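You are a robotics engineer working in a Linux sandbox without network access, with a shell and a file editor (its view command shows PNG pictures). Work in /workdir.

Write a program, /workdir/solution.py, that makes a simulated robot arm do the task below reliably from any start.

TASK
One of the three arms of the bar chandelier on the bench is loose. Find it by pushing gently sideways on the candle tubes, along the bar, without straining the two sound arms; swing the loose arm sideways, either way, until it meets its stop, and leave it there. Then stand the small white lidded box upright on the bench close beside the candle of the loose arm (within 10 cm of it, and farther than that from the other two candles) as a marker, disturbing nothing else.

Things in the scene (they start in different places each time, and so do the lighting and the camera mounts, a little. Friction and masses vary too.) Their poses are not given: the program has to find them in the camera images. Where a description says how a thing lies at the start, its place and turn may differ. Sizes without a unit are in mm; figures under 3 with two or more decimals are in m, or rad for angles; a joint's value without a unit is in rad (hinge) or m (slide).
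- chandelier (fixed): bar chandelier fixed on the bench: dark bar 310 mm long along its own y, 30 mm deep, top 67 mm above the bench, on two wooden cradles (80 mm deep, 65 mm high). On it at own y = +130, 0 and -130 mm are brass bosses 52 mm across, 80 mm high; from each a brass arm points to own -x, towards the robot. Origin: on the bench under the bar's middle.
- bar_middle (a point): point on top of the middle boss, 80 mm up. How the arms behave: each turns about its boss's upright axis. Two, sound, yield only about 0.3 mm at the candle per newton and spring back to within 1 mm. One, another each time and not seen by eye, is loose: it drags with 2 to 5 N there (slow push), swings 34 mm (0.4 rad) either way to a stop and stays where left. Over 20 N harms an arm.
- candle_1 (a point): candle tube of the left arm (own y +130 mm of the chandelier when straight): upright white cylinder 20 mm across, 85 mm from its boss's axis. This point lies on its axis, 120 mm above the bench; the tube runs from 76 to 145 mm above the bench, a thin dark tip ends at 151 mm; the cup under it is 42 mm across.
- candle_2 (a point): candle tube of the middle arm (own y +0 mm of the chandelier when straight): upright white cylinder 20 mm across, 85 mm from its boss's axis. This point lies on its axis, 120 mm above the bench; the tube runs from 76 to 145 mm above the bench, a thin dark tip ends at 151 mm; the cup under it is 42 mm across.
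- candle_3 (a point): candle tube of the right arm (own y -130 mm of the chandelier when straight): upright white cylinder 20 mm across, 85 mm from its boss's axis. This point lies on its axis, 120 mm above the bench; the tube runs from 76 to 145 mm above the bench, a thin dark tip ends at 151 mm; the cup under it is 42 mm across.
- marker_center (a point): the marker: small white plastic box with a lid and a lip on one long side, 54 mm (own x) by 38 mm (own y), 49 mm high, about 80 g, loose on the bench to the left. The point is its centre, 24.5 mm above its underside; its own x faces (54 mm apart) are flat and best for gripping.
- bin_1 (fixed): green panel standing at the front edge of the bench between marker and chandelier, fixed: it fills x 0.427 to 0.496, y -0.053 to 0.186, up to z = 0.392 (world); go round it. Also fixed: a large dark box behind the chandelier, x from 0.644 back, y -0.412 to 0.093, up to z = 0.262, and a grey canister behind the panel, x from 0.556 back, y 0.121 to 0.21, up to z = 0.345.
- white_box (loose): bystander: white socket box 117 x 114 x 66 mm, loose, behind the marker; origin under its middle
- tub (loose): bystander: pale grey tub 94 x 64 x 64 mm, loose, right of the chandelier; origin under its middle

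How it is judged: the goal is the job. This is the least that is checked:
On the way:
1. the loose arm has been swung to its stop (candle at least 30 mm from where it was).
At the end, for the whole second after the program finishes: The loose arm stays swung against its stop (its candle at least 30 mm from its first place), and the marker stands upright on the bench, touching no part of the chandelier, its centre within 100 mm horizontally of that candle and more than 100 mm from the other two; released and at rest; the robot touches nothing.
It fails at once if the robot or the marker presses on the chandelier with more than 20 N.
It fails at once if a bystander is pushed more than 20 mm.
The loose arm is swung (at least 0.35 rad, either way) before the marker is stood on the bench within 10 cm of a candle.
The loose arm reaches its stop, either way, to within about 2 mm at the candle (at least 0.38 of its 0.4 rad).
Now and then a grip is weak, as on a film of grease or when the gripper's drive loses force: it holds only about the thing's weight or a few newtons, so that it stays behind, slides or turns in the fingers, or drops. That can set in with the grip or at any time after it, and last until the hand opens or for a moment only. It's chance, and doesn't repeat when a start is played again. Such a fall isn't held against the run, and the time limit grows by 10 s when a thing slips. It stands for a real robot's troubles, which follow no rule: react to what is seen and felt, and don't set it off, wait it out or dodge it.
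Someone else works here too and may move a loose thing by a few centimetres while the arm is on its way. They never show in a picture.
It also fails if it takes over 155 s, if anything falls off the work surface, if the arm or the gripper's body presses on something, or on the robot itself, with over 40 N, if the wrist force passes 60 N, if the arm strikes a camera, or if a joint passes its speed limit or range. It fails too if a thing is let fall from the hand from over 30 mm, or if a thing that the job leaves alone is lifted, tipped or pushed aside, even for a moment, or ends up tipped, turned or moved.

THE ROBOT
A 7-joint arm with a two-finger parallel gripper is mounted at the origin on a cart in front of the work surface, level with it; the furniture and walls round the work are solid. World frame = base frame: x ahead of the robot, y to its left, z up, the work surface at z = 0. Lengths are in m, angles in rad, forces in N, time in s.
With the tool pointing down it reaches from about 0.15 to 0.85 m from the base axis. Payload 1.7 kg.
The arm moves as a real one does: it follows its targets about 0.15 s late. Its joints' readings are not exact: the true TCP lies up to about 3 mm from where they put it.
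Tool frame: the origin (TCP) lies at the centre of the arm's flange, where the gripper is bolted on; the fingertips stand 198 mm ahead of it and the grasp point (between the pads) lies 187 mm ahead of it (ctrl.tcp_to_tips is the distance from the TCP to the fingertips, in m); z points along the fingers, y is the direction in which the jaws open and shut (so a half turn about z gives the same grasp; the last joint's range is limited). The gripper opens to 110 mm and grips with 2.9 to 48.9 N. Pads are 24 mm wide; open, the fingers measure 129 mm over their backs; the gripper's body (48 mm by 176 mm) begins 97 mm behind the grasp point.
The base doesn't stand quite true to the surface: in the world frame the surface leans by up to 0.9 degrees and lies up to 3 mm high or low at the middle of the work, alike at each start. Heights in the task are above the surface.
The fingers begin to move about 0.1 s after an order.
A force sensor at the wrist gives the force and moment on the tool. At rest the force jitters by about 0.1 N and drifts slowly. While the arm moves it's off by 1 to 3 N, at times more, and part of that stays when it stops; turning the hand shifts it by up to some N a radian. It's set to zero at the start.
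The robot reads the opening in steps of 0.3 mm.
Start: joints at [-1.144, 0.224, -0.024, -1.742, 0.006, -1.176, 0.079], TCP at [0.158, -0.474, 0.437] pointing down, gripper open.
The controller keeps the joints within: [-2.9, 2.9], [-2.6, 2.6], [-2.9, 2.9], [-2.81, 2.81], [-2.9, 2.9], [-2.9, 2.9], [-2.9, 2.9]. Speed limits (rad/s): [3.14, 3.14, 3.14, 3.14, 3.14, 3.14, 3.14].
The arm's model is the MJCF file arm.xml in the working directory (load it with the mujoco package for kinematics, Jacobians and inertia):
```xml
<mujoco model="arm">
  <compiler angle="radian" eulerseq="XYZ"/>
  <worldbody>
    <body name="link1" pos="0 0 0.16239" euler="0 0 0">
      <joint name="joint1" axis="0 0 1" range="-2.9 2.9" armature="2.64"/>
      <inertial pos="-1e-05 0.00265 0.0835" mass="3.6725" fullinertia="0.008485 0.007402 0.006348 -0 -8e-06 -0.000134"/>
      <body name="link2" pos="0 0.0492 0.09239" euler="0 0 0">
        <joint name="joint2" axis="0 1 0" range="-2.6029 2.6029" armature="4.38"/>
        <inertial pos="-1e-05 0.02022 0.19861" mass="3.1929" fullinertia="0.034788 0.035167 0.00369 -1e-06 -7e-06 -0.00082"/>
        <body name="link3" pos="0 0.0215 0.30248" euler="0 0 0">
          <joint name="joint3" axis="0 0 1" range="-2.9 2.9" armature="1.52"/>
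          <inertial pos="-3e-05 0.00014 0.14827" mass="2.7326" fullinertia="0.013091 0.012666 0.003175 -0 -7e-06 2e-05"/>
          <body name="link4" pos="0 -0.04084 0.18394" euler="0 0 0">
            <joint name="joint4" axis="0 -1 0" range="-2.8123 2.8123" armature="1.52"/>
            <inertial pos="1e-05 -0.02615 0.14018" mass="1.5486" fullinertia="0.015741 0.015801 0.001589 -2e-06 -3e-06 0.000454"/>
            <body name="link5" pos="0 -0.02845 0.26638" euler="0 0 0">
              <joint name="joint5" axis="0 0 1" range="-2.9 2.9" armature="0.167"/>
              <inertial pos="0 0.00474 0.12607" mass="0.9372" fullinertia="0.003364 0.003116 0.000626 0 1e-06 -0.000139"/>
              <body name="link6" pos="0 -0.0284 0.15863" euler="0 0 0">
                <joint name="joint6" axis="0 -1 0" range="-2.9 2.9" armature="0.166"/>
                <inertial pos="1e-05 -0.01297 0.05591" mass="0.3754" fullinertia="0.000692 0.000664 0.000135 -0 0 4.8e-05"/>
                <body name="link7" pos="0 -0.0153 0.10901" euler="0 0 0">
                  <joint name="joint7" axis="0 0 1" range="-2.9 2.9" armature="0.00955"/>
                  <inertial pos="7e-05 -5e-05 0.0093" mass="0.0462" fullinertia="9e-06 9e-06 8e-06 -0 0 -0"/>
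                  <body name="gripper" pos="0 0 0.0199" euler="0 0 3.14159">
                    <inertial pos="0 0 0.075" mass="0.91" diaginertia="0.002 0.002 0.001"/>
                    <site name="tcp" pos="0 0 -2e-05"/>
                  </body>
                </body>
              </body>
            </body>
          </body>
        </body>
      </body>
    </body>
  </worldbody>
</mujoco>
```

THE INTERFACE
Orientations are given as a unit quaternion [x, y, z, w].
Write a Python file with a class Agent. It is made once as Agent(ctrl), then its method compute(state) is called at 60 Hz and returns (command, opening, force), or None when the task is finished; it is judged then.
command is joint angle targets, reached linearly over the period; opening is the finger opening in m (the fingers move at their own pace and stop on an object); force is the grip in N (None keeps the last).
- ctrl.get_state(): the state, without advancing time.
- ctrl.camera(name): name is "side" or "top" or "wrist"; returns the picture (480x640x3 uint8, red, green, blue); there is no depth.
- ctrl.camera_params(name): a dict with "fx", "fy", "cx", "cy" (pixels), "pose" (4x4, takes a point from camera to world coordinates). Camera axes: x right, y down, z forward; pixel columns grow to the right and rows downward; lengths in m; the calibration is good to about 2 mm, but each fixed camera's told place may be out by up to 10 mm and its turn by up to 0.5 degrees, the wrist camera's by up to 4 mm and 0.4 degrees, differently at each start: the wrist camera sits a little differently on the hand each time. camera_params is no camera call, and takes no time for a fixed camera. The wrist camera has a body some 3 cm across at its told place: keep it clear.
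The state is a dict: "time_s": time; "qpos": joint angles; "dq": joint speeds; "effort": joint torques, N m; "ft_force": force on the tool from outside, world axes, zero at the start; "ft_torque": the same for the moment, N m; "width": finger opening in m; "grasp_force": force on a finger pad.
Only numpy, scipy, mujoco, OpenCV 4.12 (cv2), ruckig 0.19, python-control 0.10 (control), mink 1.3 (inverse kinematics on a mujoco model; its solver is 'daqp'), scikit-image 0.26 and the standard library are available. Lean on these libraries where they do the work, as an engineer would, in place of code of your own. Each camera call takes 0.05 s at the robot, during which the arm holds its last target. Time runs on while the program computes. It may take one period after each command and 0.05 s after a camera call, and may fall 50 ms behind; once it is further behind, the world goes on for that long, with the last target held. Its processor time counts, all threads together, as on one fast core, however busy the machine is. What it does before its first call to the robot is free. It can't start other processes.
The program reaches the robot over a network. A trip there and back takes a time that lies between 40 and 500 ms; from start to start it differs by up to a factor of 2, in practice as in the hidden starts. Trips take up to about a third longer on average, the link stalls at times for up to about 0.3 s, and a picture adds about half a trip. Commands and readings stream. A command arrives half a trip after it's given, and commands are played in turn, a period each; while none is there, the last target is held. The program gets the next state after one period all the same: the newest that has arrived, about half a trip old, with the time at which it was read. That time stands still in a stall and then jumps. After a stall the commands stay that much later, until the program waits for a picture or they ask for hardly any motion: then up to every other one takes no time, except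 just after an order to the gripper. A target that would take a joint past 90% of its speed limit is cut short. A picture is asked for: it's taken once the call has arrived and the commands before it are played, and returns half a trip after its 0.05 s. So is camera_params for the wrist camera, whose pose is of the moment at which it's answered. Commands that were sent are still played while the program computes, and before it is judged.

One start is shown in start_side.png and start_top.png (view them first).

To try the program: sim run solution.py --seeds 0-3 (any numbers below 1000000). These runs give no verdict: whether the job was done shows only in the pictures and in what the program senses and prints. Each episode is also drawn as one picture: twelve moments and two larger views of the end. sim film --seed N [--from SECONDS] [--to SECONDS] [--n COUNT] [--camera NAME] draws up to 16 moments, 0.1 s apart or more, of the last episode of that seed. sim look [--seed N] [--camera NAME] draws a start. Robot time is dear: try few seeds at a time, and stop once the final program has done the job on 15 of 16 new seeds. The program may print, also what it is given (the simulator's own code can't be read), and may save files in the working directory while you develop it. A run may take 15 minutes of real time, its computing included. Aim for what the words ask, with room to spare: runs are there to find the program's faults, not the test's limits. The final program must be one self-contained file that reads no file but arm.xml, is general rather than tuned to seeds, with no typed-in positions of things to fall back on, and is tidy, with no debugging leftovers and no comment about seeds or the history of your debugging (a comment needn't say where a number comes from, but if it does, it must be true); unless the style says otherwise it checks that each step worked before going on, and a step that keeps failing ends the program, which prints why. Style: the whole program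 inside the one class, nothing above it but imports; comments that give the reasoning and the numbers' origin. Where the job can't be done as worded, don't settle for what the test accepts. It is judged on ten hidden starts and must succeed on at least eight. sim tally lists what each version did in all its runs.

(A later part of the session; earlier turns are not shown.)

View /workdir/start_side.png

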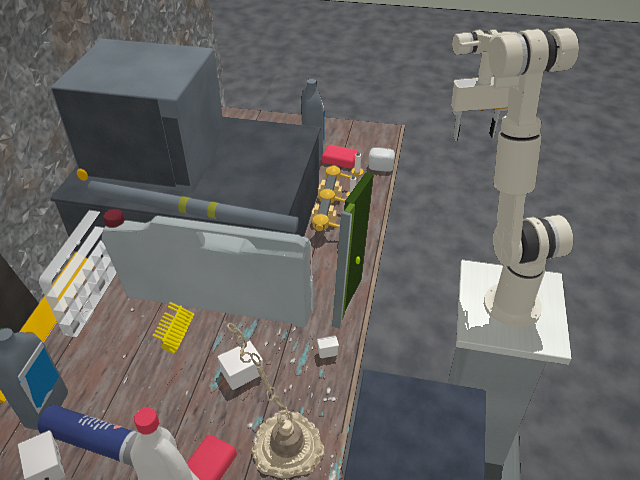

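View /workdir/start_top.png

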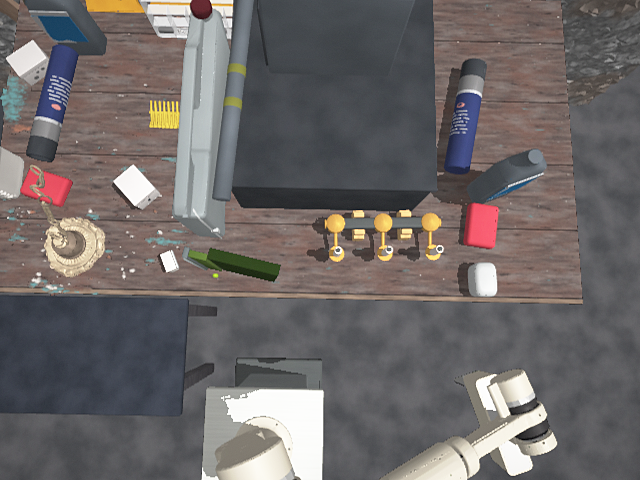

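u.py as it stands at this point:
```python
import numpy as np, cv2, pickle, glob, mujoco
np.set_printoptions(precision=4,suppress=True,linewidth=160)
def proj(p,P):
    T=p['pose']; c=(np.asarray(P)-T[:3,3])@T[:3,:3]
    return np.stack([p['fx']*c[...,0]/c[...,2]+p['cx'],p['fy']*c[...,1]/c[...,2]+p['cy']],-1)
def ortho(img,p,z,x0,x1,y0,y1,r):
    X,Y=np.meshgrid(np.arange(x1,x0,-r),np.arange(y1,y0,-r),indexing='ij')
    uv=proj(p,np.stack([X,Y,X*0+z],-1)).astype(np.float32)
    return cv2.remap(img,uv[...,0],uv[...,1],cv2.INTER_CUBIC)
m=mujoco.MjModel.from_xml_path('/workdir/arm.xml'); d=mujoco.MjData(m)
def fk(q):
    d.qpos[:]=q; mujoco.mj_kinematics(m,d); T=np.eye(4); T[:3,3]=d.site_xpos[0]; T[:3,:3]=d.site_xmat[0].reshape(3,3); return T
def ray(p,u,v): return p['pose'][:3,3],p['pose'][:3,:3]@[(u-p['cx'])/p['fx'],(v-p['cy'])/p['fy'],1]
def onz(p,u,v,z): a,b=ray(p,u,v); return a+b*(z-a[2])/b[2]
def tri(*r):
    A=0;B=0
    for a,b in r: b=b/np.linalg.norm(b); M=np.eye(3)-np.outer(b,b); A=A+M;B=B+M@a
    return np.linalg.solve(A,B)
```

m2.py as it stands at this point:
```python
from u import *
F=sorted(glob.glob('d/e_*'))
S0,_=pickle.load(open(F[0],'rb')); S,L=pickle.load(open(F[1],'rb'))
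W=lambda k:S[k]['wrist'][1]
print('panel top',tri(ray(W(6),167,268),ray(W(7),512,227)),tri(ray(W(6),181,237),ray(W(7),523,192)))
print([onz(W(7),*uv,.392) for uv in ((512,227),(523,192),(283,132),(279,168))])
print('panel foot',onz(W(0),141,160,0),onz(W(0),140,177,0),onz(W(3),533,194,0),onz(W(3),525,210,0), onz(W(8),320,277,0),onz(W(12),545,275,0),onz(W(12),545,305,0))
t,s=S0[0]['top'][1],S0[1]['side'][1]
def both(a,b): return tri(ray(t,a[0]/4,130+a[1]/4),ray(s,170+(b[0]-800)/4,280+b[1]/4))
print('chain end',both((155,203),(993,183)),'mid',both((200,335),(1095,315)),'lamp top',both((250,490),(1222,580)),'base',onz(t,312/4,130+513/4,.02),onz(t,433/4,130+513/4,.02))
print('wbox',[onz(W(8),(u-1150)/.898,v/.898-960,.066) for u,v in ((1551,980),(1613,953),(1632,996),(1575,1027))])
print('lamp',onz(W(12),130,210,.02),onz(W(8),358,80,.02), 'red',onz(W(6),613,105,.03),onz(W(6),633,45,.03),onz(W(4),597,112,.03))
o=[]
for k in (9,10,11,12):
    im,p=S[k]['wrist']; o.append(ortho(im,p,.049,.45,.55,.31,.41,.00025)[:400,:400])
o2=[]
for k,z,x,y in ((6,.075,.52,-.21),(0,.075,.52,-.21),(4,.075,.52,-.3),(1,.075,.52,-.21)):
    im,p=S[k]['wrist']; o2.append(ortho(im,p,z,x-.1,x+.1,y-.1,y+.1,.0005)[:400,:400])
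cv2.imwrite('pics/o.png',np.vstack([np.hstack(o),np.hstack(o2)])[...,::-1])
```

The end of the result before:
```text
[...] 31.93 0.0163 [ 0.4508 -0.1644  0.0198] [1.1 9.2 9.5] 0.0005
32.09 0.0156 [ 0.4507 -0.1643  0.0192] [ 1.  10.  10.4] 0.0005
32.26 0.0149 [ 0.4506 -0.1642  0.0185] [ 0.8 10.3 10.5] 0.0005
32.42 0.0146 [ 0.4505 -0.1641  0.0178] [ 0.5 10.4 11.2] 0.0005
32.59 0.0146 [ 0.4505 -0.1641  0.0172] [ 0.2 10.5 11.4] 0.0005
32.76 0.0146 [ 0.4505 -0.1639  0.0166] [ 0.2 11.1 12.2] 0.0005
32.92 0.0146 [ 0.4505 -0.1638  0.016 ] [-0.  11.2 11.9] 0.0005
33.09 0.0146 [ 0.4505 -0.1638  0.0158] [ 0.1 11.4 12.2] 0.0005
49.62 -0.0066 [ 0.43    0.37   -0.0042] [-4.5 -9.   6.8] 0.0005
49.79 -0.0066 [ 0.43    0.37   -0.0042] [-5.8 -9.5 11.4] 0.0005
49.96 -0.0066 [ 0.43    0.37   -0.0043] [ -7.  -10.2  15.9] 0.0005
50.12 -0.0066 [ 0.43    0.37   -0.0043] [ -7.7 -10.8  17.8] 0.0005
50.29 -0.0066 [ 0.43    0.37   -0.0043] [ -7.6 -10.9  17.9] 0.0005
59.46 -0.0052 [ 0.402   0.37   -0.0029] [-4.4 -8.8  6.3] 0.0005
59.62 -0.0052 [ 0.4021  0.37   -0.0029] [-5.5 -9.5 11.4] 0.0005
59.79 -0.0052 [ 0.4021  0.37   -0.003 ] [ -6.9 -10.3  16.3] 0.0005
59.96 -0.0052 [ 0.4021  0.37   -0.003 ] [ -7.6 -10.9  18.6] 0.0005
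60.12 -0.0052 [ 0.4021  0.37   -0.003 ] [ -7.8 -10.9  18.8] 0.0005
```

```bash
cd /workdir; cat > solution.py <<'E'
import itertools
from collections import deque

import cv2
import mink
import mujoco
import numpy as np
from scipy import ndimage, optimize
from scipy.spatial.transform import Rotation


class Agent:
    """Finds the chandelier's loose arm by touch, swings it to its stop and marks it.

    The job is one generator (`job`) that yields once per control period.
    A hand pose is (x, y, z, yaw, lean): the grasp point, the heading of the wrist camera's
    side of the hand, and the hand's lean to that side, about the axis of the jaws.
    A thing's place is (x, y, yaw).  A view is (picture, camera parameters).
    """

    # From the task description.
    DT = 1 / 60
    GRASP_AHEAD = 0.187
    OPEN = 0.110
    BOSS_Y = (0.130, 0.0, -0.130)
    ARM = 0.085
    STOP = 0.4
    NEAR = 0.100
    TIP_Z = 0.148                       # middle of a candle's dark tip (145 to 151 mm)
    MARKER = (0.054, 0.038, 0.049)
    TUB = (0.094, 0.064, 0.064)

    # Measured in wrist pictures.
    MARKER_TOP = (0.054, 0.035, 0.049)  # lid and lip as seen from above, and their height
    WHITE_BOX = (0.092, 0.070, 0.066)   # the socket box along its own edges
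    BENCH_EDGE = 0.397
    # The bench in front of the tall fixed things, as (x from, x to, y from, y to).
    BENCH = (0.39, 0.66, -0.72, 0.48)

    # Pushing.  7 N is above the loose arm's 5 N drag and about a third of the harmful 20 N.
    FIRM = 7.0
    STIFFNESS = 4000.0                  # N/m, measured with a finger against a sound candle
    PUSH_Z = 0.133                      # fingertips some 23 mm below the top of the tube
    PUSH_GAP = 0.008                    # three times the error expected of a candle's place
    ABOVE_CANDLES = 0.19

    # Gripping.  The pads hold the marker above its centre, so it hangs upright in a weak grip.
    GRASP_Z = 0.032
    HOVER_Z = 0.078                     # fingertips over 10 mm above the marker's lid
    CARRY_Z = 0.060                     # marker 28 mm up: a fall from here leaves it standing
    GRIP = 20.0
    GRASP_OPENING = 0.078
    RELEASE_OPENING = 0.066
    LEANS = (0.0, 0.2, -0.2, 0.4, -0.4)

    # Planning.  Sight and joint readings are each good to about 3 mm, so 12 mm is ample.
    AMPLE = 0.012
    FAR = 0.025                         # gaps beyond this aren't measured

    def __init__(self, ctrl):
        self.ctrl = ctrl
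        arm = mujoco.MjModel.from_xml_path("arm.xml")
        self.config = mink.Configuration(arm)
        self.reach_task = mink.FrameTask("tcp", "site", 1.0, 1.0)
        self.elbow_task = mink.PostureTask(arm, np.array([1, 1, 20, 1, 1, 1, 1]) * 1e-3)
        self.build_scene()
        self.steps = self.job()
        self.state = None
        self.forces = deque(maxlen=12)
        self.opening = self.OPEN
        self.q = self.pose = self.mount = self.lens = None
        self.chandelier = None
        self.level = 0.0                # height of the bench under the chandelier
        self.swings = np.zeros(3)       # each arm's turn, positive towards own +y
        self.holding = False

    def compute(self, state):
        self.state = state
        self.forces.append(np.array(state["ft_force"]))
        try:
            next(self.steps)
        except StopIteration:
            return None
        except RuntimeError as reason:
            self.say(f"giving up: {reason}")
            return None
        return self.q, self.opening, self.GRIP

    def say(self, text):
        print(f"[{self.state['time_s']:5.1f} s] {text}")

    # ------------------------------------------------------------------ the job

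    def job(self):
        self.q = np.array(self.state["qpos"])
        tool = self.tool_frame(self.q)
        self.pose = np.r_[self.grasp_point(self.q), np.arctan2(tool[1, 0], tool[0, 0]), 0.0]
        self.lens = self.ctrl.camera_params("wrist")
        self.mount = np.linalg.inv(tool) @ self.lens["pose"]

        yield from self.survey()
        loose = yield from self.find_and_swing()
        yield from self.mark(loose)
        self.say("done")

    def survey(self):
        """Places the chandelier roughly from the top camera, then finely from the wrist."""
        top = self.fixed_view("top")
        rough = self.chandelier = self.find_chandelier(top)
        self.update_scene()
        # Views from opposite headings and one leaning tell the camera's true seat on the hand
        # apart from the chandelier's place.
        sightings = []
        for yaw, lean in ((0.0, -0.2), (-2.7, -0.1), (-np.pi / 2, 0.2)):
            yield from self.travel(self.aim(np.r_[self.candle(1), self.TIP_Z], yaw, lean, 0.34))
            view, tool = yield from self.wrist_view()
            for i in range(3):
                pixel = self.find_tip(view, self.candle(i), 0.04)
                if pixel is not None:
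                    sightings.append((i, tool, pixel))
        self.adjust(sightings)
        self.top_error = self.chandelier[:2] - rough[:2]
        self.update_scene()
        self.find_bystanders(top)
        self.say(f"chandelier at {np.round(self.chandelier, 3)}")

    def find_and_swing(self):
        """Tries the arms until one yields, and returns its index once it is seen at its stop."""
        # The left arm stands nearest the panel, so it comes last.  Should none yield, the
        # second round pushes a little harder, still under half of what harms an arm.
        for firm, i in itertools.product((self.FIRM, self.FIRM + 2), (2, 1, 0)):
            side, lean = self.choose_push(i)
            if not (yield from self.push(i, side, lean, firm)):
                continue
            for _ in range(3):
                yield from self.measure_swing(i)
                if side * self.swings[i] > self.STOP - 0.015:
                    return i
                yield from self.push(i, side, lean, firm + 1)
            raise RuntimeError(f"arm {i + 1} yields but doesn't reach its stop")
        raise RuntimeError("none of the three arms yields")

    def mark(self, loose):
        """Fetches the marker and stands it by the loose arm, until it is seen standing there."""
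        marker = None
        for _ in range(5):
            if marker is None:
                marker = yield from self.search_marker()
            if self.placed_margin(marker, loose) > 0.002:
                return
            marker = yield from self.fetch_and_place(marker, loose)
            if marker is not None:
                marker = yield from self.inspect_marker(marker)
        if marker is None or self.placed_margin(marker, loose) <= 0.002:
            raise RuntimeError("the marker isn't in place after five tries")

    # ------------------------------------------------------------------ pushing

    def push_pose(self, i, side, lean, swing):
        """The pose in which the side of the shut fingers just touches candle i."""
        # With the jaws across the bar the hand is narrow along it, and the camera faces away
        # from the panel.  A leaning finger (24 mm wide) meets the tube's rim when it leans
        # the way it pushes, and meets the tube with its tip otherwise.
        if side * lean < 0:
            stand_off = 0.010 + 0.012 / np.cos(lean) + (0.145 - self.PUSH_Z) * abs(np.tan(lean))
        else:
            stand_off = 0.010 + 0.012 * np.cos(lean) + 0.0115 * abs(np.sin(lean))
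        xy = self.candle(i, swing) - side * stand_off * self.along_bar()[:2]
        return np.r_[xy, self.PUSH_Z + self.level, self.chandelier[2] - np.pi / 2, lean]

    def choose_push(self, i):
        """The side and lean that leave most room for the push and for the marker after it."""
        options = []
        for side in (1, -1):
            for_push, lean = -np.inf, None
            for trial in (0.0, 0.2, 0.35, 0.5):
                start = self.push_pose(i, side, trial, 0.0)
                start[:3] -= side * self.PUSH_GAP * self.along_bar()
                end = self.push_pose(i, side, trial, side * self.STOP)
                poses = [start, end] + [self.at_height(p, self.ABOVE_CANDLES) for p in (start, end)]
                room = min(self.arm_room(p, 0.0, touching=i) for p in poses)
                room = min(room, 1.5 * self.AMPLE) - 0.002 * trial
                if room > for_push:
                    for_push, lean = room, trial
            self.swings[i] = side * self.STOP
            self.update_scene()
            for_swing = self.swing_room(i)
            for_marker, _ = self.plan_placing(i, dict.fromkeys(self.LEANS, self.AMPLE))
            self.swings[i] = 0.0
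            self.update_scene()
            # A clear push comes first: without it there is nothing to mark.
            options.append((min(for_push, for_swing) > 0.002,
                            min(for_push, for_swing, for_marker), side, lean))
        clear, _, side, lean = max(options)
        if not clear:
            raise RuntimeError(f"no room to push candle {i + 1}")
        return side, lean

    def push(self, i, side, lean, firm):
        """Pushes candle i along the bar until it resists firmly.  True if it gave way."""
        direction = side * self.along_bar()
        begun = self.ARM * np.sin(side * self.swings[i])
        to_stop = self.ARM * np.sin(self.STOP) - begun
        gap = self.PUSH_GAP

        def path(run):
            """Follows the candle's arc, so that the finger doesn't rub across the tube."""
            across = np.clip(begun + run - gap, begun, begun + to_stop)
            pose = self.push_pose(i, side, lean, side * np.arcsin(across / self.ARM))
            pose[:3] += (begun + run - gap - across) * direction
            return pose

        def allowed(run, force):
            """Orders run ahead of the readings only so far that even a sound arm or the stop
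            would feel at most 2.5 N more than `firm`, however late the readings are."""
            free = gap + to_stop - 0.005 if run > gap + 0.007 else gap - 0.004
            return max(free, run + (firm + 2.5 - force) / self.STIFFNESS)

        self.opening = 0.0
        yield from self.travel(self.at_height(path(0), self.ABOVE_CANDLES), path(0), speed=0.06)
        run, force = yield from self.creep(path, direction, gap + to_stop + 0.006, 0.007, firm, allowed)
        back = path(run)
        back[:3] -= gap * direction
        yield from self.follow(self.smooth([self.pose, back], [0.03], 0.15))
        yielded = run > gap + 0.008
        if yielded:
            self.swings[i] = side * np.arcsin(min(begun + run - gap, begun + to_stop) / self.ARM)
            self.update_scene()
        yield from self.follow(self.smooth([back, self.at_height(back, self.ABOVE_CANDLES)], [0.12]))
        self.say(f"candle {i + 1}: moved about {1000 * (run - gap):.0f} mm, then {force:.1f} N")
        return yielded

    def measure_swing(self, i):
        """Measures arm i's turn against the two sound candles in one picture."""
        self.opening = self.OPEN
        for yaw, lean in ((-np.pi / 2, 0.0), (0.0, -0.2)):
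            yield from self.travel(self.aim(np.r_[self.candle(1), self.TIP_Z], yaw, lean, 0.34))
            view, _ = yield from self.wrist_view()
            pixels = [self.find_tip(view, self.candle(k), 0.035) for k in range(3)]
            if any(pixel is None for pixel in pixels):
                continue
            tips = [self.on_plane(view, pixel, self.TIP_Z + self.level) for pixel in pixels]
            a, b = (k for k in range(3) if k != i)
            # The sound pair gives the picture's origin, heading and scale along the bar.
            span = tips[b] - tips[a]
            share = (tips[i] - tips[a]) @ span / (span @ span)
            own_y = self.BOSS_Y[a] + share * (self.BOSS_Y[b] - self.BOSS_Y[a])
            self.swings[i] = np.arcsin((own_y - self.BOSS_Y[i]) / self.ARM)
            self.update_scene()
            self.say(f"arm {i + 1} is the loose one, now turned {self.swings[i]:+.3f} rad")
            return
        raise RuntimeError("can't see all three candles to check the swing")

    # ------------------------------------------------------------------ the marker

    def search_marker(self):
        """Finds the marker anywhere on the bench: a fixed camera suggests, the wrist confirms."""
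        self.opening = self.OPEN
        # Drawn back on the right of the panel, the arm hides nothing on the bench.
        yield from self.travel(np.array([0.28, -0.15, 0.22, -np.pi / 4, 0.0]))
        for name in ("top", "side"):
            view = self.fixed_view(name)
            if name == "top":
                self.find_bystanders(view)
            score, guess = self.find_box(view, self.MARKER_TOP, self.BENCH, 0.002, 0.004)
            if score > 0.3:
                marker = yield from self.inspect_marker(guess)
                if marker is not None:
                    return marker
        raise RuntimeError("the marker isn't to be seen standing on the bench")

    def inspect_marker(self, guess):
        """Looks at the marker from as straight above as there is room for."""
        self.opening = self.OPEN
        target = np.r_[guess[:2], self.MARKER[2]]
        # Left of the panel the camera is best turned to the left, and to the right on its right.
        outward = np.sign(guess[1]) * np.pi / 2
        poses = [self.aim(target, yaw, lean, distance)
                 for lean in (-0.1, 0.15, 0.4) for distance in (0.28, 0.36) for yaw in (outward, 0.0)]
        yield from self.travel(max(poses, key=lambda p: min(self.arm_room(p, self.OPEN, guess), 0.02)))
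        return (yield from self.sight_marker(guess, 0.06))

    def sight_marker(self, guess, reach, lift=0.0):
        """The marker's place in a wrist picture, or None if it isn't standing near the guess."""
        view, _ = yield from self.wrist_view()
        size = np.add(self.MARKER_TOP, (0, 0, lift + self.level))
        _, place = self.find_box(view, size, self.around(guess, reach), 0.001, 0.003)
        score, place = self.find_box(view, size, self.around(place, 0.004), 0.0004, 0.002,
                                     place[2] + np.linspace(-0.12, 0.12, 13))
        return place if score > 0.4 else None

    def grasp_options(self, marker):
        """For each lean, the roomier of the two grasps on the x faces: {lean: (room, pose)}."""
        options = {}
        for lean, turn in itertools.product(self.LEANS, (np.pi / 2, -np.pi / 2)):
            yaw = self.within_wrist_range(marker[2] + turn, marker)
            pose = np.r_[marker[:2], self.GRASP_Z + self.level, yaw, lean]
            room = min(self.arm_room(p, self.GRASP_OPENING)
                       for p in (pose, self.at_height(pose, self.HOVER_Z)))
            room = min(room, 1.5 * self.AMPLE) - 0.0002 * abs(yaw - self.pose[3])
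            if lean not in options or room > options[lean][0]:
                options[lean] = room, pose
        return options

    def fetch_and_place(self, marker, loose):
        """One try at moving the marker.  Returns where it should be now, None if unknown."""
        # Someone may move it meanwhile, so it is seen anew from just above before each descent.
        for _ in range(4):
            grasps = self.grasp_options(marker)
            room, goal = self.plan_placing(loose, {lean: r for lean, (r, _) in grasps.items()})
            if room < 0.001:
                raise RuntimeError("no room to take the marker and stand it by the loose arm")
            grasp = grasps[goal[4]][1]
            self.opening = self.GRASP_OPENING
            self.put("standing", marker)
            yield from self.travel(self.at_height(grasp, self.HOVER_Z))
            self.put("standing", None)
            seen = yield from self.sight_marker(marker, 0.06)
            if seen is None:
                return marker
            moved = np.linalg.norm(seen[:2] - marker[:2])
            turned = abs(np.sin(seen[2] - marker[2]))
            if moved < 0.005 and turned < 0.08:
                break
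            self.say("the marker has moved")
            marker = seen
        else:
            return marker

        if not (yield from self.take(grasp)):
            return marker
        yield from self.travel(self.at_height(goal, self.CARRY_Z))
        if self.lost():
            self.say("the marker fell from the hand")
            self.holding = False
            yield from self.follow(self.smooth(
                [self.pose, self.at_height(self.pose, self.ABOVE_CANDLES)], [0.12]))
            return None
        yield from self.set_down()
        return np.r_[goal[:2], goal[3] + np.pi / 2]

    def take(self, grasp):
        """Goes down, grips and lifts.  True if the marker came along and sits as it was gripped."""
        hover = self.pose.copy()
        depth = hover[2] - grasp[2]
        # Slow until the fingertips are surely past the lid, in case one lands on it.
        run, _ = yield from self.descend(depth, 0.03, 4.0, lambda run: 0.004 if run < 0.024 else depth)
        if run < depth - 0.003:
            self.say("a finger met something on the way down")
            yield from self.follow(self.smooth([self.pose, hover], [0.08]))
            return False
        yield from self.move_fingers(0.0)
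        place = np.r_[grasp[:2], grasp[3] + np.pi / 2]
        gripped = yield from self.sight_marker(place, 0.012)
        if gripped is None or abs(self.state["width"] - self.MARKER[0]) > 0.004:
            self.say("the fingers didn't shut on the marker's x faces")
            yield from self.release(self.GRASP_OPENING)
            return False

        self.holding = True
        yield from self.follow(self.smooth([self.pose, self.at_height(grasp, self.CARRY_Z)], [0.06]))
        lifted = yield from self.sight_marker(place, 0.012, self.pose[2] - grasp[2])
        if (lifted is None or np.linalg.norm(lifted[:2] - gripped[:2]) > 0.002 or self.lost()
                or self.state["grasp_force"] < self.GRIP / 2):
            self.say("the grip is weak: taking a new one")
            yield from self.set_down()
            return False
        return True

    def lost(self):
        """Whether the fingers have shut past the width of the marker they should be holding."""
        return self.holding and self.state["width"] < self.MARKER[0] - 0.008

    def set_down(self):
        """Lowers the marker until the bench is felt, lets go and rises clear."""
        if not self.lost():
            # The bench's lean leaves its height unsure by some 8 mm; the arm is stiff against
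            # it (about 8 N/mm by touch), so orders lead the readings by little there.
            expected = self.pose[2] - self.GRASP_Z - self.level
            run, force = yield from self.descend(
                expected + 0.014, 0.012, 2.5, lambda run: 0.003 if run < expected - 0.011 else 0.0015)
            self.say(f"set down {1000 * (expected - run):+.0f} mm from the expected height, {force:.1f} N")
        yield from self.release(self.RELEASE_OPENING)

    def release(self, opening):
        self.holding = False
        yield from self.move_fingers(opening)
        yield from self.follow(self.smooth([self.pose, self.at_height(self.pose, self.HOVER_Z)], [0.06]))

    def task_margin(self, xy, loose):
        """By how much a marker at xy is near enough to the loose candle and far from the others."""
        gaps = [np.linalg.norm(xy - self.candle(i), axis=-1) - self.NEAR for i in range(3)]
        return np.min([-gap if i == loose else gap for i, gap in enumerate(gaps)], axis=0)

    def placed_margin(self, place, loose):
        """The least of the task's margin, the gap to other things and the hold on the bench."""
        half_depth = (abs(np.cos(place[2])) * self.MARKER[0] + abs(np.sin(place[2])) * self.MARKER[1]) / 2
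        # A corner level with the bench's edge is still a safe stand, hence the 8 mm.
        on_bench = place[0] - half_depth - self.BENCH_EDGE + 0.008
        return min(self.task_margin(place[:2], loose), on_bench, self.room(marker=place))

    def plan_placing(self, loose, room_by_lean):
        """The hand pose for setting the marker down that has the best least margin.

        The lean stays as gripped, so each lean comes with the room it has at the grasp.
        Cheap margins bound the dear ones: candidates are tried best first until none can win.
        """
        steps = np.arange(-0.09, 0.091, 0.005)
        turn = Rotation.from_euler("z", self.chandelier[2]).as_matrix()[:2, :2]
        spots = self.candle(loose) + np.array(list(itertools.product(steps, steps))) @ turn.T
        spots = spots[(self.task_margin(spots, loose) > 0.002) & (spots[:, 0] > self.BENCH_EDGE + 0.012)
                      & (np.linalg.norm(spots - self.candle(loose), axis=1) > 0.04)]
        places = [np.r_[xy, self.chandelier[2] + yaw]
                  for xy in spots for yaw in np.arange(8) * np.pi / 8]
        ranked = sorted(((self.placed_margin(p, loose), p) for p in places), key=lambda item: -item[0])

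        best, best_pose = 0.0, None
        for margin, place in ranked:
            if min(margin, self.AMPLE) <= best + 0.0005:
                break
            for (lean, at_grasp), turn in itertools.product(room_by_lean.items(), (-1, 1)):
                yaw = self.within_wrist_range(place[2] + turn * np.pi / 2, place)
                pose = np.r_[place[:2], self.GRASP_Z + self.level, yaw, lean]
                poses = [pose] + [self.at_height(pose, z) for z in (self.HOVER_Z, 0.13)]
                score = min(margin, at_grasp, self.AMPLE) - 0.001 * abs(lean)
                for measure, p in itertools.product((self.room, self.arm_room), poses):
                    if score <= best:
                        break
                    score = min(score, measure(p, self.RELEASE_OPENING))
                if score > best:
                    best, best_pose = score, pose
        return best, best_pose

    # ------------------------------------------------------------------ seeing

    def fixed_view(self, name):
        return self.ctrl.camera(name), self.ctrl.camera_params(name)

    def wrist_view(self):
        """A picture from the arm at rest, and the tool's frame at that moment."""
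        yield from self.settle()
        picture = self.ctrl.camera("wrist")
        yield
        tool = self.tool_frame(self.state["qpos"])
        return (picture, {**self.lens, "pose": tool @ self.mount}), tool

    def aim(self, target, yaw, lean, distance):
        """The pose that puts target a little above the middle of the wrist picture."""
        in_tool = (self.mount @ [0, -0.08 * distance, distance, 1])[:3] - [0, 0, self.GRASP_AHEAD]
        return np.r_[target - self.orientation(yaw, lean) @ in_tool, yaw, lean]

    @staticmethod
    def project(camera, points):
        local = (points - camera["pose"][:3, 3]) @ camera["pose"][:3, :3]
        return local[..., :2] / local[..., 2:] * [camera["fx"], camera["fy"]] + [camera["cx"], camera["cy"]]

    @staticmethod
    def on_plane(view, pixel, z):
        camera = view[1]
        origin = camera["pose"][:3, 3]
        ray = camera["pose"][:3, :3] @ [(pixel[0] - camera["cx"]) / camera["fx"],
                                        (pixel[1] - camera["cy"]) / camera["fy"], 1]
        return (origin + ray * (z - origin[2]) / ray[2])[:2]

    @staticmethod
    def around(xy, reach):
        return xy[0] - reach, xy[0] + reach, xy[1] - reach, xy[1] + reach

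    @staticmethod
    def heading(yaw):
        """Rows: the x and y axes of a frame turned by yaw."""
        return np.array([[np.cos(yaw), np.sin(yaw)], [-np.sin(yaw), np.cos(yaw)]])

    def rectify(self, image, camera, region, border, z, step, yaw=0.0):
        """The image redrawn on the plane at height z, on a grid turned by yaw that covers the
        region and a border.  Also returns each cell's xy, and whether it lies in the region."""
        low, high = np.reshape(region, (2, 2)).T
        axes = self.heading(yaw)
        counts = np.ceil((np.abs(axes) @ (high - low) / 2 + border) / step).astype(int)
        cells = np.stack(np.meshgrid(*(np.arange(-n, n + 1) * step for n in counts), indexing="ij"), -1)
        xy = (low + high) / 2 + cells @ axes
        pixels = self.project(camera, np.dstack([xy, np.full(xy.shape[:2], z)])).astype(np.float32)
        patch = cv2.remap(image, pixels, None, cv2.INTER_LINEAR, borderMode=cv2.BORDER_REPLICATE)
        return patch, xy, np.all((xy >= low) & (xy <= high), axis=-1)

    def find_chandelier(self, view):
        """Matches the pattern of three brass bosses and three cups, at the cups' height."""
        picture = view[0].astype(np.float32)
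        brass = np.clip(picture[..., :2].min(axis=2) - picture[..., 2], 20, 90)
        step = 0.002
        x, y = np.meshgrid(np.arange(-60, 61) * step, np.arange(-85, 86) * step, indexing="ij")
        pattern = sum((np.hypot(x, y - boss) < 0.026) | (np.hypot(x + self.ARM, y - boss) < 0.021)
                      for boss in self.BOSS_Y).astype(np.float32)
        best = 0.0, None
        for yaw in np.arange(-0.7, 0.71, 0.035):    # its arms point towards the robot
            patch, xy, inside = self.rectify(brass, view[1], self.BENCH, 0.17, 0.075, step, yaw)
            match = np.pad(cv2.matchTemplate(patch, pattern, cv2.TM_CCOEFF_NORMED), ((60, 60), (85, 85)))
            cell = np.unravel_index(np.argmax(match * inside), match.shape)
            if match[cell] > best[0]:
                best = match[cell], np.r_[xy[cell], yaw]
        if best[0] < 0.45:
            raise RuntimeError("the chandelier isn't to be seen from the top camera")
        return best[1]

    def find_tip(self, view, guess, reach):
        """The pixel of a candle's dark tip in its white ring, or None."""
        step, z = 0.0004, self.TIP_Z + self.level
        pale = view[0].min(axis=2).astype(np.float32)       # brass is dark in this
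        patch, xy, inside = self.rectify(pale, view[1], self.around(guess, reach), 0.012, z, step)
        # The ring lies 3 mm below the tip's middle, and so appears shifted towards the camera.
        eye = view[1]["pose"][:3, 3]
        shift = 0.003 * (eye[:2] - guess) / (eye[2] - z)
        x, y = np.meshgrid(*[np.arange(-30, 31) * step] * 2, indexing="ij")
        tip = np.min([np.hypot(x - k * shift[0], y - k * shift[1]) for k in (-1, 0, 1)], axis=0) < 0.0062
        tube = np.hypot(x - shift[0], y - shift[1]) < 0.0095
        match = cv2.matchTemplate(patch, (~tip).astype(np.float32), cv2.TM_CCOEFF_NORMED,
                                  mask=tube.astype(np.float32))
        match = np.pad(np.nan_to_num(match, nan=0, posinf=0, neginf=0), 30) * inside
        cell = np.unravel_index(np.argmax(match), match.shape)
        return self.project(view[1], np.r_[xy[cell], z]) if match[cell] > 0.65 else None

    def adjust(self, sightings):
        """Fits the chandelier's place and the wrist camera's seat to the sighted tips."""
        if len(sightings) < 6:
            raise RuntimeError("too few candle tips seen from the wrist")
        told = self.mount

        def misfit(unknowns):
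            self.chandelier, self.level = unknowns[:3], unknowns[3]
            error = np.eye(4)
            error[:3, :3], error[:3, 3] = Rotation.from_rotvec(unknowns[4:7]).as_matrix(), unknowns[7:]
            self.mount = told @ error
            pixels = [self.project({**self.lens, "pose": tool @ self.mount},
                                   np.r_[self.candle(i), self.TIP_Z + self.level]) - pixel
                      for i, tool, pixel in sightings]
            # The bench's height and the seat are held to the spread the task gives for them.
            return np.r_[np.ravel(pixels), unknowns[3] / 0.004, unknowns[4:7] / 0.005, unknowns[7:] / 0.003]

        fit = optimize.least_squares(misfit, np.r_[self.chandelier, np.zeros(7)], loss="soft_l1", x_scale=0.01)
        if np.median(np.abs(misfit(fit.x)[:-7])) > 2.5:
            raise RuntimeError("the wrist views of the candles don't agree")

    def find_box(self, view, size, region, step, band, yaws=np.arange(18) * np.pi / 18):
        """The best (score, place) in the region for a pale box of this size.

        Each edge of its top is scored by the ratio of brightness just inside it to that just
        outside the box's outline, which shadows leave much the same.  The weakest edge counts
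        extra, to refuse paint specks and corners of larger things; colour counts against.
        """
        picture = view[0].astype(np.float32) + 10
        layers = np.dstack([np.log(picture.min(axis=2)), 1 - picture.min(axis=2) / picture.max(axis=2)])
        eye = view[1]["pose"][:3, 3]
        best = -np.inf, None
        for yaw in yaws:
            patch, xy, inside = self.rectify(layers, view[1], region, size[0] / 2 + size[2], size[2], step, yaw)
            to_eye = (eye[:2] - xy[inside].mean(axis=0)) @ self.heading(yaw).T
            edges = []
            for axis, sign in itertools.product((0, 1), (-1, 1)):
                window = np.empty(2)
                window[axis], window[1 - axis] = band, 0.8 * size[1 - axis]
                strips = ndimage.uniform_filter(patch[..., 0], 2 * (window / step // 2) + 1)
                half = size[axis] / 2
                side_face = max(0.0, (sign * to_eye[axis] - half) * size[2] / eye[2])
                inner, outer = (np.roll(strips, -sign * round(at / step), axis)
                                for at in (half - band / 2, half + side_face + band / 2))
                edges.append(np.tanh(inner - outer))
            colour = ndimage.uniform_filter(patch[..., 1], int(0.7 * size[1] / step) | 1)
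            score = np.where(inside, np.mean(edges, axis=0) + np.min(edges, axis=0) - 2 * colour, -np.inf)
            cell = np.unravel_index(np.argmax(score), score.shape)
            if score[cell] > best[0]:
                best = score[cell], np.r_[xy[cell], yaw]
        return best

    def find_bystanders(self, top):
        """Puts the tub (right of the chandelier) and the socket box (behind the marker) in the scene."""
        regions = {"tub": (self.TUB, (0.39, 0.66, -0.75, self.candle(2)[1] - 0.04)),
                   "white_box": (self.WHITE_BOX, (0.55, 0.85, 0.22, 0.50))}
        for name, (size, region) in regions.items():
            score, place = self.find_box(top, size, region, 0.002, 0.008)
            if score > 0.2:
                self.put(name, place + np.r_[self.top_error, 0])

    # ------------------------------------------------------------------ the scene model

    def along_bar(self):
        return np.r_[self.heading(self.chandelier[2])[1], 0.0]

    def candle(self, i, swing=None):
        swing = self.swings[i] if swing is None else swing
        own = np.array([-self.ARM * np.cos(swing), self.BOSS_Y[i] + self.ARM * np.sin(swing)])
        return self.chandelier[:2] + own @ self.heading(self.chandelier[2])

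    def build_scene(self):
        """A MuJoCo model used only to measure gaps between the robot and what is round it.

        Sizes are the task's where it gives them; the rest were measured in the pictures.
        """
        spec = mujoco.MjSpec.from_file("arm.xml")
        kind = mujoco.mjtGeom

        def add(body, moving, **shape):
            body.add_geom(contype=int(moving), conaffinity=int(not moving),
                          margin=self.FAR * moving, **shape)

        def hull(body, moving, corners, name=""):
            mesh = spec.add_mesh(name=f"hull{len(spec.meshes)}", uservert=np.ravel(corners))
            add(body, moving, type=kind.mjGEOM_MESH, meshname=mesh.name, name=name)

        def block(body, moving, xs, ys, zs, name=""):
            hull(body, moving, list(itertools.product(xs, ys, zs)), name)

        def rod(body, moving, start, end, radius, name=""):
            add(body, moving, type=kind.mjGEOM_CYLINDER, fromto=[*start, *end], size=[radius, 0, 0], name=name)

        def box(body, moving, size, grow=0.0):
            block(body, moving, *[(-s / 2 - grow, s / 2 + grow) for s in size[:2]], (0, size[2] + grow))

        # The forearm and the wrist, whose motor housing sticks out to one side.
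        rod(spec.body("link5"), True, (0, 0, -0.14), (0, 0, 0.05), 0.040)
        rod(spec.body("link5"), True, (0, 0, 0.05), (0, 0, 0.16), 0.030)
        rod(spec.body("link5"), True, (0, -0.01, 0.12), (0, 0.07, 0.12), 0.016)
        rod(spec.body("link6"), True, (0, -0.03, 0), (0, 0.10, 0), 0.036)
        rod(spec.body("link7"), True, (0, 0, -0.09), (0, 0, 0.02), 0.026)
        # The hand floats free, so that it can be tried in a pose without solving for the arm.
        hand = spec.worldbody.add_body(name="hand")
        hand.add_freejoint()
        block(hand, True, (-0.024, 0.024), (-0.088, 0.088), (0, 0.090))
        add(hand, True, type=kind.mjGEOM_SPHERE, pos=[0.068, -0.005, 0.022], size=[0.025, 0, 0])
        for sign in (1, -1):
            finger = hand.add_body()
            finger.add_joint(type=mujoco.mjtJoint.mjJNT_SLIDE, axis=[0, sign, 0])
            block(finger, True, (-0.012, 0.012), (0, sign * 0.0095), (0.11, 0.1985), f"finger{sign}")
            block(finger, True, (-0.016, 0.016), (0, sign * 0.036), (0.09, 0.11))
        held = spec.worldbody.add_body(name="held")
        held.add_freejoint()
        box(held, True, self.MARKER)

        world = spec.worldbody
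        # The panel stands aslant in the box that the task gives, and its right end slopes:
        # the foot is some 35 mm short of the top, as seen and as felt with a finger.
        hull(world, False, [(x, y, z) for z, end in ((0, -0.018), (0.392, -0.056)) for x, y in (
            (0.427, end), (0.462, end), (0.496, 0.09), (0.496, 0.186), (0.427, 0.186))], "panel")
        block(world, False, (0.644, 1.0), (-0.412, 0.093), (0, 0.262))      # dark box
        block(world, False, (0.556, 1.0), (0.121, 0.21), (0, 0.345))        # canister
        block(world, False, (0.550, 0.68), (-0.65, -0.537), (0, 0.04))      # red tin
        rod(world, False, (0.533, 0.555, 0), (0.533, 0.555, 0.035), 0.095)  # lamp: foot, body, chain
        rod(world, False, (0.533, 0.555, 0), (0.533, 0.555, 0.13), 0.045)
        rod(world, False, (0.533, 0.555, 0.12), (0.655, 0.49, 0.36), 0.035)
        rod(world, False, (0, 0, 0), (0, 0, 0.45), 0.10)                    # the robot's own base

        def movable(name):
            return world.add_body(name=name, mocap=True, pos=[0, 0, -2])

        bar = movable("bar")
        block(bar, False, (-0.015, 0.015), (-0.158, 0.158), (0, 0.067))
        for y in (-0.062, 0.062):
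            block(bar, False, (-0.04, 0.04), (y - 0.017, y + 0.017), (0, 0.065))
        for i in range(3):
            arm = movable(f"arm{i}")
            rod(arm, False, (0, 0, 0), (0, 0, 0.08), 0.026)
            block(arm, False, (-self.ARM, 0), (-0.005, 0.005), (0.03, 0.075))
            rod(arm, False, (-self.ARM, 0, 0.045), (-self.ARM, 0, 0.076), 0.021, f"cup{i}")
            rod(arm, False, (-self.ARM, 0, 0.076), (-self.ARM, 0, 0.151), 0.010, f"tube{i}")
        box(movable("tub"), False, self.TUB, 0.003)
        box(movable("white_box"), False, self.WHITE_BOX, 0.003)
        box(movable("standing"), False, self.MARKER)

        self.model = spec.compile()
        self.model.opt.disableflags |= int(mujoco.mjtDisableBit.mjDSBL_MULTICCD)
        self.data = mujoco.MjData(self.model)

    def put(self, name, place):
        """Moves a thing in the scene model; None takes it out."""
        index = self.model.body(name).mocapid[0]
        self.data.mocap_pos[index], self.data.mocap_quat[index] = np.split(self.standing_at(place), [3])

    def standing_at(self, place, lift=0.0):
        if place is None:
            return np.array([0, 0, -2.0, 1, 0, 0, 0])
        return np.array([place[0], place[1], self.level + lift, np.cos(place[2] / 2), 0, 0, np.sin(place[2] / 2)])

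    def update_scene(self):
        self.put("bar", self.chandelier)
        for i, y in enumerate(self.BOSS_Y):
            boss = self.chandelier[:2] + y * self.along_bar()[:2]
            self.put(f"arm{i}", np.r_[boss, self.chandelier[2] - self.swings[i]])

    def room(self, pose=None, opening=0.0, q=None, marker=None, lift=0.0, touching=None):
        """The least gap between the scene and whichever of hand, arm and marker are given.

        The gap between the fingers and candle number `touching` doesn't count.
        """
        qpos = self.data.qpos
        qpos[:7] = 0.0 if q is None else q
        qpos[7:10], qpos[14:16] = (0, 0, 3), opening / 2
        if pose is not None:
            turn = self.orientation(pose[3], pose[4])
            qpos[7:10] = pose[:3] - self.GRASP_AHEAD * turn[:, 2]
            mujoco.mju_mat2Quat(qpos[10:14], turn.ravel())
        qpos[16:] = (0, 0, 4, 1, 0, 0, 0) if marker is None else self.standing_at(marker, lift)
        mujoco.mj_kinematics(self.model, self.data)
        mujoco.mj_collision(self.model, self.data)
        gaps = self.data.contact.dist
        if touching is not None:
            meant = [self.model.geom(name).id for name in (f"tube{touching}", "finger1", "finger-1")]
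            gaps = gaps[~np.isin(self.data.contact.geom, meant).all(axis=1)]
        return gaps.min(initial=self.FAR)

    def arm_room(self, pose, opening, standing=None, touching=None):
        """As `room`, with the arm solved for too, and a marker standing about if one is given."""
        bearing = np.arctan2(pose[1], pose[0])
        q = self.solve(pose, np.array([bearing, 0.4, 0, -1.9, 0, -0.9, bearing - pose[3]]), 8)
        if q is None:
            return -np.inf
        self.put("standing", standing)
        return self.room(pose, opening, q, touching=touching)

    def swing_room(self, i):
        """The least gap from arm i's cup and tube to the panel and the tub."""
        mujoco.mj_kinematics(self.model, self.data)
        parts = [self.model.geom(f"{name}{i}").id for name in ("cup", "tube")]
        others = self.model.geom("panel").id, self.model.body("tub").geomadr[0]
        return min(mujoco.mj_geomDistance(self.model, self.data, part, other, self.FAR, None)
                   for part in parts for other in others)

    # ------------------------------------------------------------------ moving

    @staticmethod
    def orientation(yaw, lean):
        cy, sy, cl, sl = np.cos(yaw), np.sin(yaw), np.cos(lean), np.sin(lean)
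        return np.array([[cy * cl, sy, -cy * sl], [sy * cl, -cy, -sy * sl], [-sl, 0, -cl]])

    @staticmethod
    def within_wrist_range(yaw, xy):
        """The same heading, within half a turn of the arm's bearing, where joint 7 is at zero."""
        bearing = np.arctan2(xy[1], xy[0])
        return bearing + (yaw - bearing + np.pi) % (2 * np.pi) - np.pi

    def at_height(self, pose, z):
        return np.r_[pose[:2], z + self.level, pose[3:]]

    def tool_frame(self, q):
        self.config.update(np.asarray(q))
        return self.config.get_transform_frame_to_world("tcp", "site").as_matrix()

    def grasp_point(self, q):
        return (self.tool_frame(q) @ [0, 0, self.GRASP_AHEAD, 1])[:3]

    def solve(self, pose, q, rounds=4):
        """Joint angles near q for the pose, elbow up; None if not reached well within range."""
        turn = self.orientation(pose[3], pose[4])
        self.reach_task.set_target(mink.SE3.from_rotation_and_translation(
            mink.SO3.from_matrix(turn), pose[:3] - self.GRASP_AHEAD * turn[:, 2]))
        self.config.update(q)
        for _ in range(rounds):
            self.elbow_task.set_target(self.config.q * [1, 1, 0, 1, 1, 1, 1])
            self.config.integrate_inplace(mink.solve_ik(
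                self.config, [self.reach_task, self.elbow_task], 1.0, "daqp", 1e-8, limits=[]), 1.0)
            if np.linalg.norm(self.reach_task.compute_error(self.config)) < 5e-5:
                q = self.config.q.copy()
                return q if np.all(np.abs(q) < [2.8, 2.5, 2.8, 2.65, 2.8, 2.8, 2.82]) else None
        return None

    def smooth(self, corners, speeds, ramp=0.25):
        """Poses, one a period, along straight legs at the given speeds, with corners rounded."""
        corners = np.array(corners)
        legs = np.diff(corners, axis=0)
        # Turning is held to 1.5 rad/s and leaning to 0.6 rad/s, about half the joints' limit.
        spans = np.max([np.linalg.norm(legs[:, :3], axis=1) / speeds, np.abs(legs[:, 3]) / 1.5,
                        np.abs(legs[:, 4]) / 0.6], axis=0)
        knots = np.r_[0, np.cumsum(spans + 1e-6)]
        times = np.arange(-ramp, knots[-1] + ramp + 2 * self.DT, self.DT)
        poses = np.column_stack([np.interp(times, knots, column) for column in corners.T])
        for _ in range(2):
            poses = ndimage.uniform_filter1d(poses, int(ramp / self.DT) | 1, axis=0, mode="nearest")
        return poses

    def routes(self, goal):
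        """Ways to the goal as (corners, speeds), quickest and lowest first."""
        start = self.pose
        fast = 0.35
        lowest = max(min(start[2], goal[2]) - self.level, self.CARRY_Z)
        heights = [lowest] + [z for z in (0.13, self.ABOVE_CANDLES + 0.03, 0.30) if z > lowest + 0.01]
        if np.linalg.norm(goal[:2] - start[:2]) < 0.1 or lowest > 0.15:
            yield [start, goal], [0.25 if lowest > 0.15 else 0.1]
        for z in heights:
            first, last = (self.at_height(p, max(z, p[2] - self.level)) for p in (start, goal))
            if start[1] * goal[1] > 0:
                yield [start, first, last, goal], [0.12, 0.25 if z > 0.15 else 0.1, 0.12]
            # Round the front of the panel, leaving and entering the chandelier along its arms.
            for lane in (0.36, 0.33, 0.30, 0.27):
                ends = []
                for pose in (first, last):
                    slope = np.tan(self.chandelier[2]) if pose[1] < 0 else 0.0
                    ends.append(pose + (lane - pose[0]) * np.array([1, slope, 0, 0, 0]))
                yield [start, first, *ends, last, goal], [0.12, 0.18, fast, 0.15, 0.12]

    def travel(self, goal, then=None, speed=0.1):
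        """Goes to the goal by the first route that is clear, and then straight on if asked."""
        opening = self.MARKER[0] if self.holding else max(self.opening, self.state["width"])

        def gap(pose, q, opening):
            if not self.holding:
                return self.room(pose, opening, q)
            return self.room(pose, opening, q, np.r_[pose[:2], pose[3] + np.pi / 2],
                             pose[2] - self.level - self.GRASP_Z)

        # The fingers keep their opening until they are well clear of whatever they are near.
        wanted = self.opening
        if not self.holding and self.room(self.pose, opening, self.q) < self.AMPLE:
            opening = self.opening = self.state["width"]
        ends = [(self.pose, gap(self.pose, self.q, opening)),
                (goal, gap(goal, self.solve(goal, self.q, 12), opening))]
        best, best_poses = -np.inf, None
        for corners, speeds in self.routes(goal):
            poses = self.smooth(corners, speeds)
            spare, q = np.inf, self.q
            for pose in poses[::4]:
                q = self.solve(pose, q)
                # 20 mm is asked for on the way; near an end, no more than that end has itself.
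                need = min([0.02] + [has - 0.002 for end, has in ends
                                     if np.linalg.norm(pose[:2] - end[:2]) < 0.12])
                have = -np.inf if q is None else gap(pose, q, opening)
                spare = min(spare, have - need if have > min(need, 0.003) else -np.inf)
                if spare <= best:
                    break
            if spare > best:
                best, best_poses = spare, poses
            if best >= 0:
                break
        if best_poses is None:
            raise RuntimeError(f"no clear route to {np.round(goal, 3)}")
        yield from self.follow(best_poses)
        if self.opening != wanted:
            yield from self.move_fingers(wanted)
        if then is not None:
            yield from self.follow(self.smooth([goal, then], [speed]))

    def command(self, pose):
        q = self.solve(pose, self.q)
        if q is None:
            raise RuntimeError(f"{np.round(pose, 3)} is out of reach")
        self.pose, self.q = np.array(pose), q

    def follow(self, poses):
        """Plays the poses.  Brakes along the path if the marker is lost or something is struck."""
        resting = np.mean(self.forces, axis=0)
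        index, rate, struck = 0.0, 1.0, False
        while rate > 0 and index < len(poses) - 1:
            # Well above the few newtons by which the sensor is off in motion.
            struck = struck or np.linalg.norm(self.forces[-1] - resting) > 14
            if struck or rate < 1 or self.lost():
                rate -= self.DT / 0.2
            index = min(index + max(rate, 0), len(poses) - 1)
            before = min(int(index), len(poses) - 2)
            self.command(poses[before] + (index - before) * (poses[before + 1] - poses[before]))
            yield
        if struck:
            raise RuntimeError("the hand struck something")

    def settle(self):
        """Waits until the readings, which come late, show the arm at rest on its target."""
        calm = 0
        for _ in range(240):
            calm = calm + 1 if np.abs(self.state["qpos"] - self.q).max() < 0.0015 else 0
            if calm > 6:
                return
            yield
        raise RuntimeError("the arm doesn't come to rest on its target")

    def move_fingers(self, opening):
        """Orders an opening, and waits until it is read or the fingers have stopped on something."""
        self.opening = opening
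        began = self.state["width"]
        widths = deque(maxlen=12)
        for _ in range(180):
            time = self.state["time_s"]
            yield
            if self.state["time_s"] > time:
                widths.append(self.state["width"])
            stopped = len(widths) == widths.maxlen and np.ptp(widths) < 0.0005
            if stopped and (abs(widths[-1] - opening) < 0.002 or abs(widths[-1] - began) > 0.004):
                return

    def creep(self, path, direction, length, speed, firm, allowed):
        """Moves along path(run) until `firm` newtons resist.  Returns the run read, and the force.

        allowed(run, force) is how far orders may go, given the latest readings.
        """
        yield from self.settle()
        for _ in range(6):
            yield
        # Motion shifts the sensor's zero, so it is taken afresh at rest.
        zero = np.mean(self.forces, axis=0)
        origin = path(0.0)[:3]
        ordered = 0.0
        for _ in range(round(30 / self.DT)):
            felt = np.mean(list(self.forces)[-3:], axis=0) - zero
            force = -felt @ direction
            run = (self.grasp_point(self.state["qpos"]) - origin) @ direction
            if force > firm or np.linalg.norm(felt) > firm + 4 or run > length - 0.0005:
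                return run, force
            ordered = max(ordered, min(ordered + speed * self.DT, length, allowed(run, force)))
            self.command(path(ordered))
            yield
        raise RuntimeError("a slow move neither met anything nor came to its end")

    def descend(self, depth, speed, firm, lead):
        """Creeps straight down, orders at most lead(run) ahead, and rests on what it meets."""
        start = self.pose.copy()

        def path(run):
            return start - [0, 0, run, 0, 0]

        run, force = yield from self.creep(path, np.array([0, 0, -1.0]), depth, speed, firm,
                                           lambda run, _: run + lead(run))
        if force > firm:
            self.command(path(run))
        return run, force
E
cat > t1.py <<'E'
from u import *
import time
from solution import Agent
a=Agent(None)
G=[pickle.load(open(f,'rb')) for f in sorted(glob.glob('d/g_*'))]
V=[(g['top'],g['top_p']) for g in G]+[(cv2.imread(f'looks/t{s}.png')[...,::-1].copy(),G[0]['top_p']) for s in range(8,48)]
o=[];out=[]
for s,v in enumerate(V):
    t=time.time(); a.chandelier=a.find_chandelier(v); t1=time.time()-t
    im=cv2.resize(v[0],None,fx=1,fy=1).copy(); r=[]
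    for size,reg,band in ((a.MARKER_TOP,a.BENCH,.004),(a.TUB,(0.39, 0.66, -0.75, a.candle(2)[1] - 0.04),.008),(a.WHITE_BOX,(0.55, 0.85, 0.22, 0.50),.008)):
        sc,p=a.find_box(v,size,reg,.002,band); r.append((sc,p))
        c=p[:2]+(np.array([[1,1],[1,-1],[-1,-1],[-1,1]])*size[:2]/2)@a.heading(p[2])
        cv2.polylines(im,[(proj(v[1],np.c_[c,[size[2]]*4])*16).astype(np.int32)],True,(255,0,0),1,8,4)
    for i in range(3): cv2.circle(im,proj(v[1],np.r_[a.candle(i),.148]).round().astype(int),2,(0,0,255),-1)
    print(s,a.chandelier,[round(float(x[0]),2) for x in r],r[0][1],round(t1,2),round(time.time()-t-t1,2)); o.append(im[150:310,90:510]); out.append((a.chandelier,[x[1] for x in r]))
pickle.dump(out,open('d/coarse.pkl','wb'))
cv2.imwrite('pics/o.png',np.hstack([np.vstack(o[i*12:i*12+12]) for i in range(4)])[...,::-1])
E
python t1.py
```

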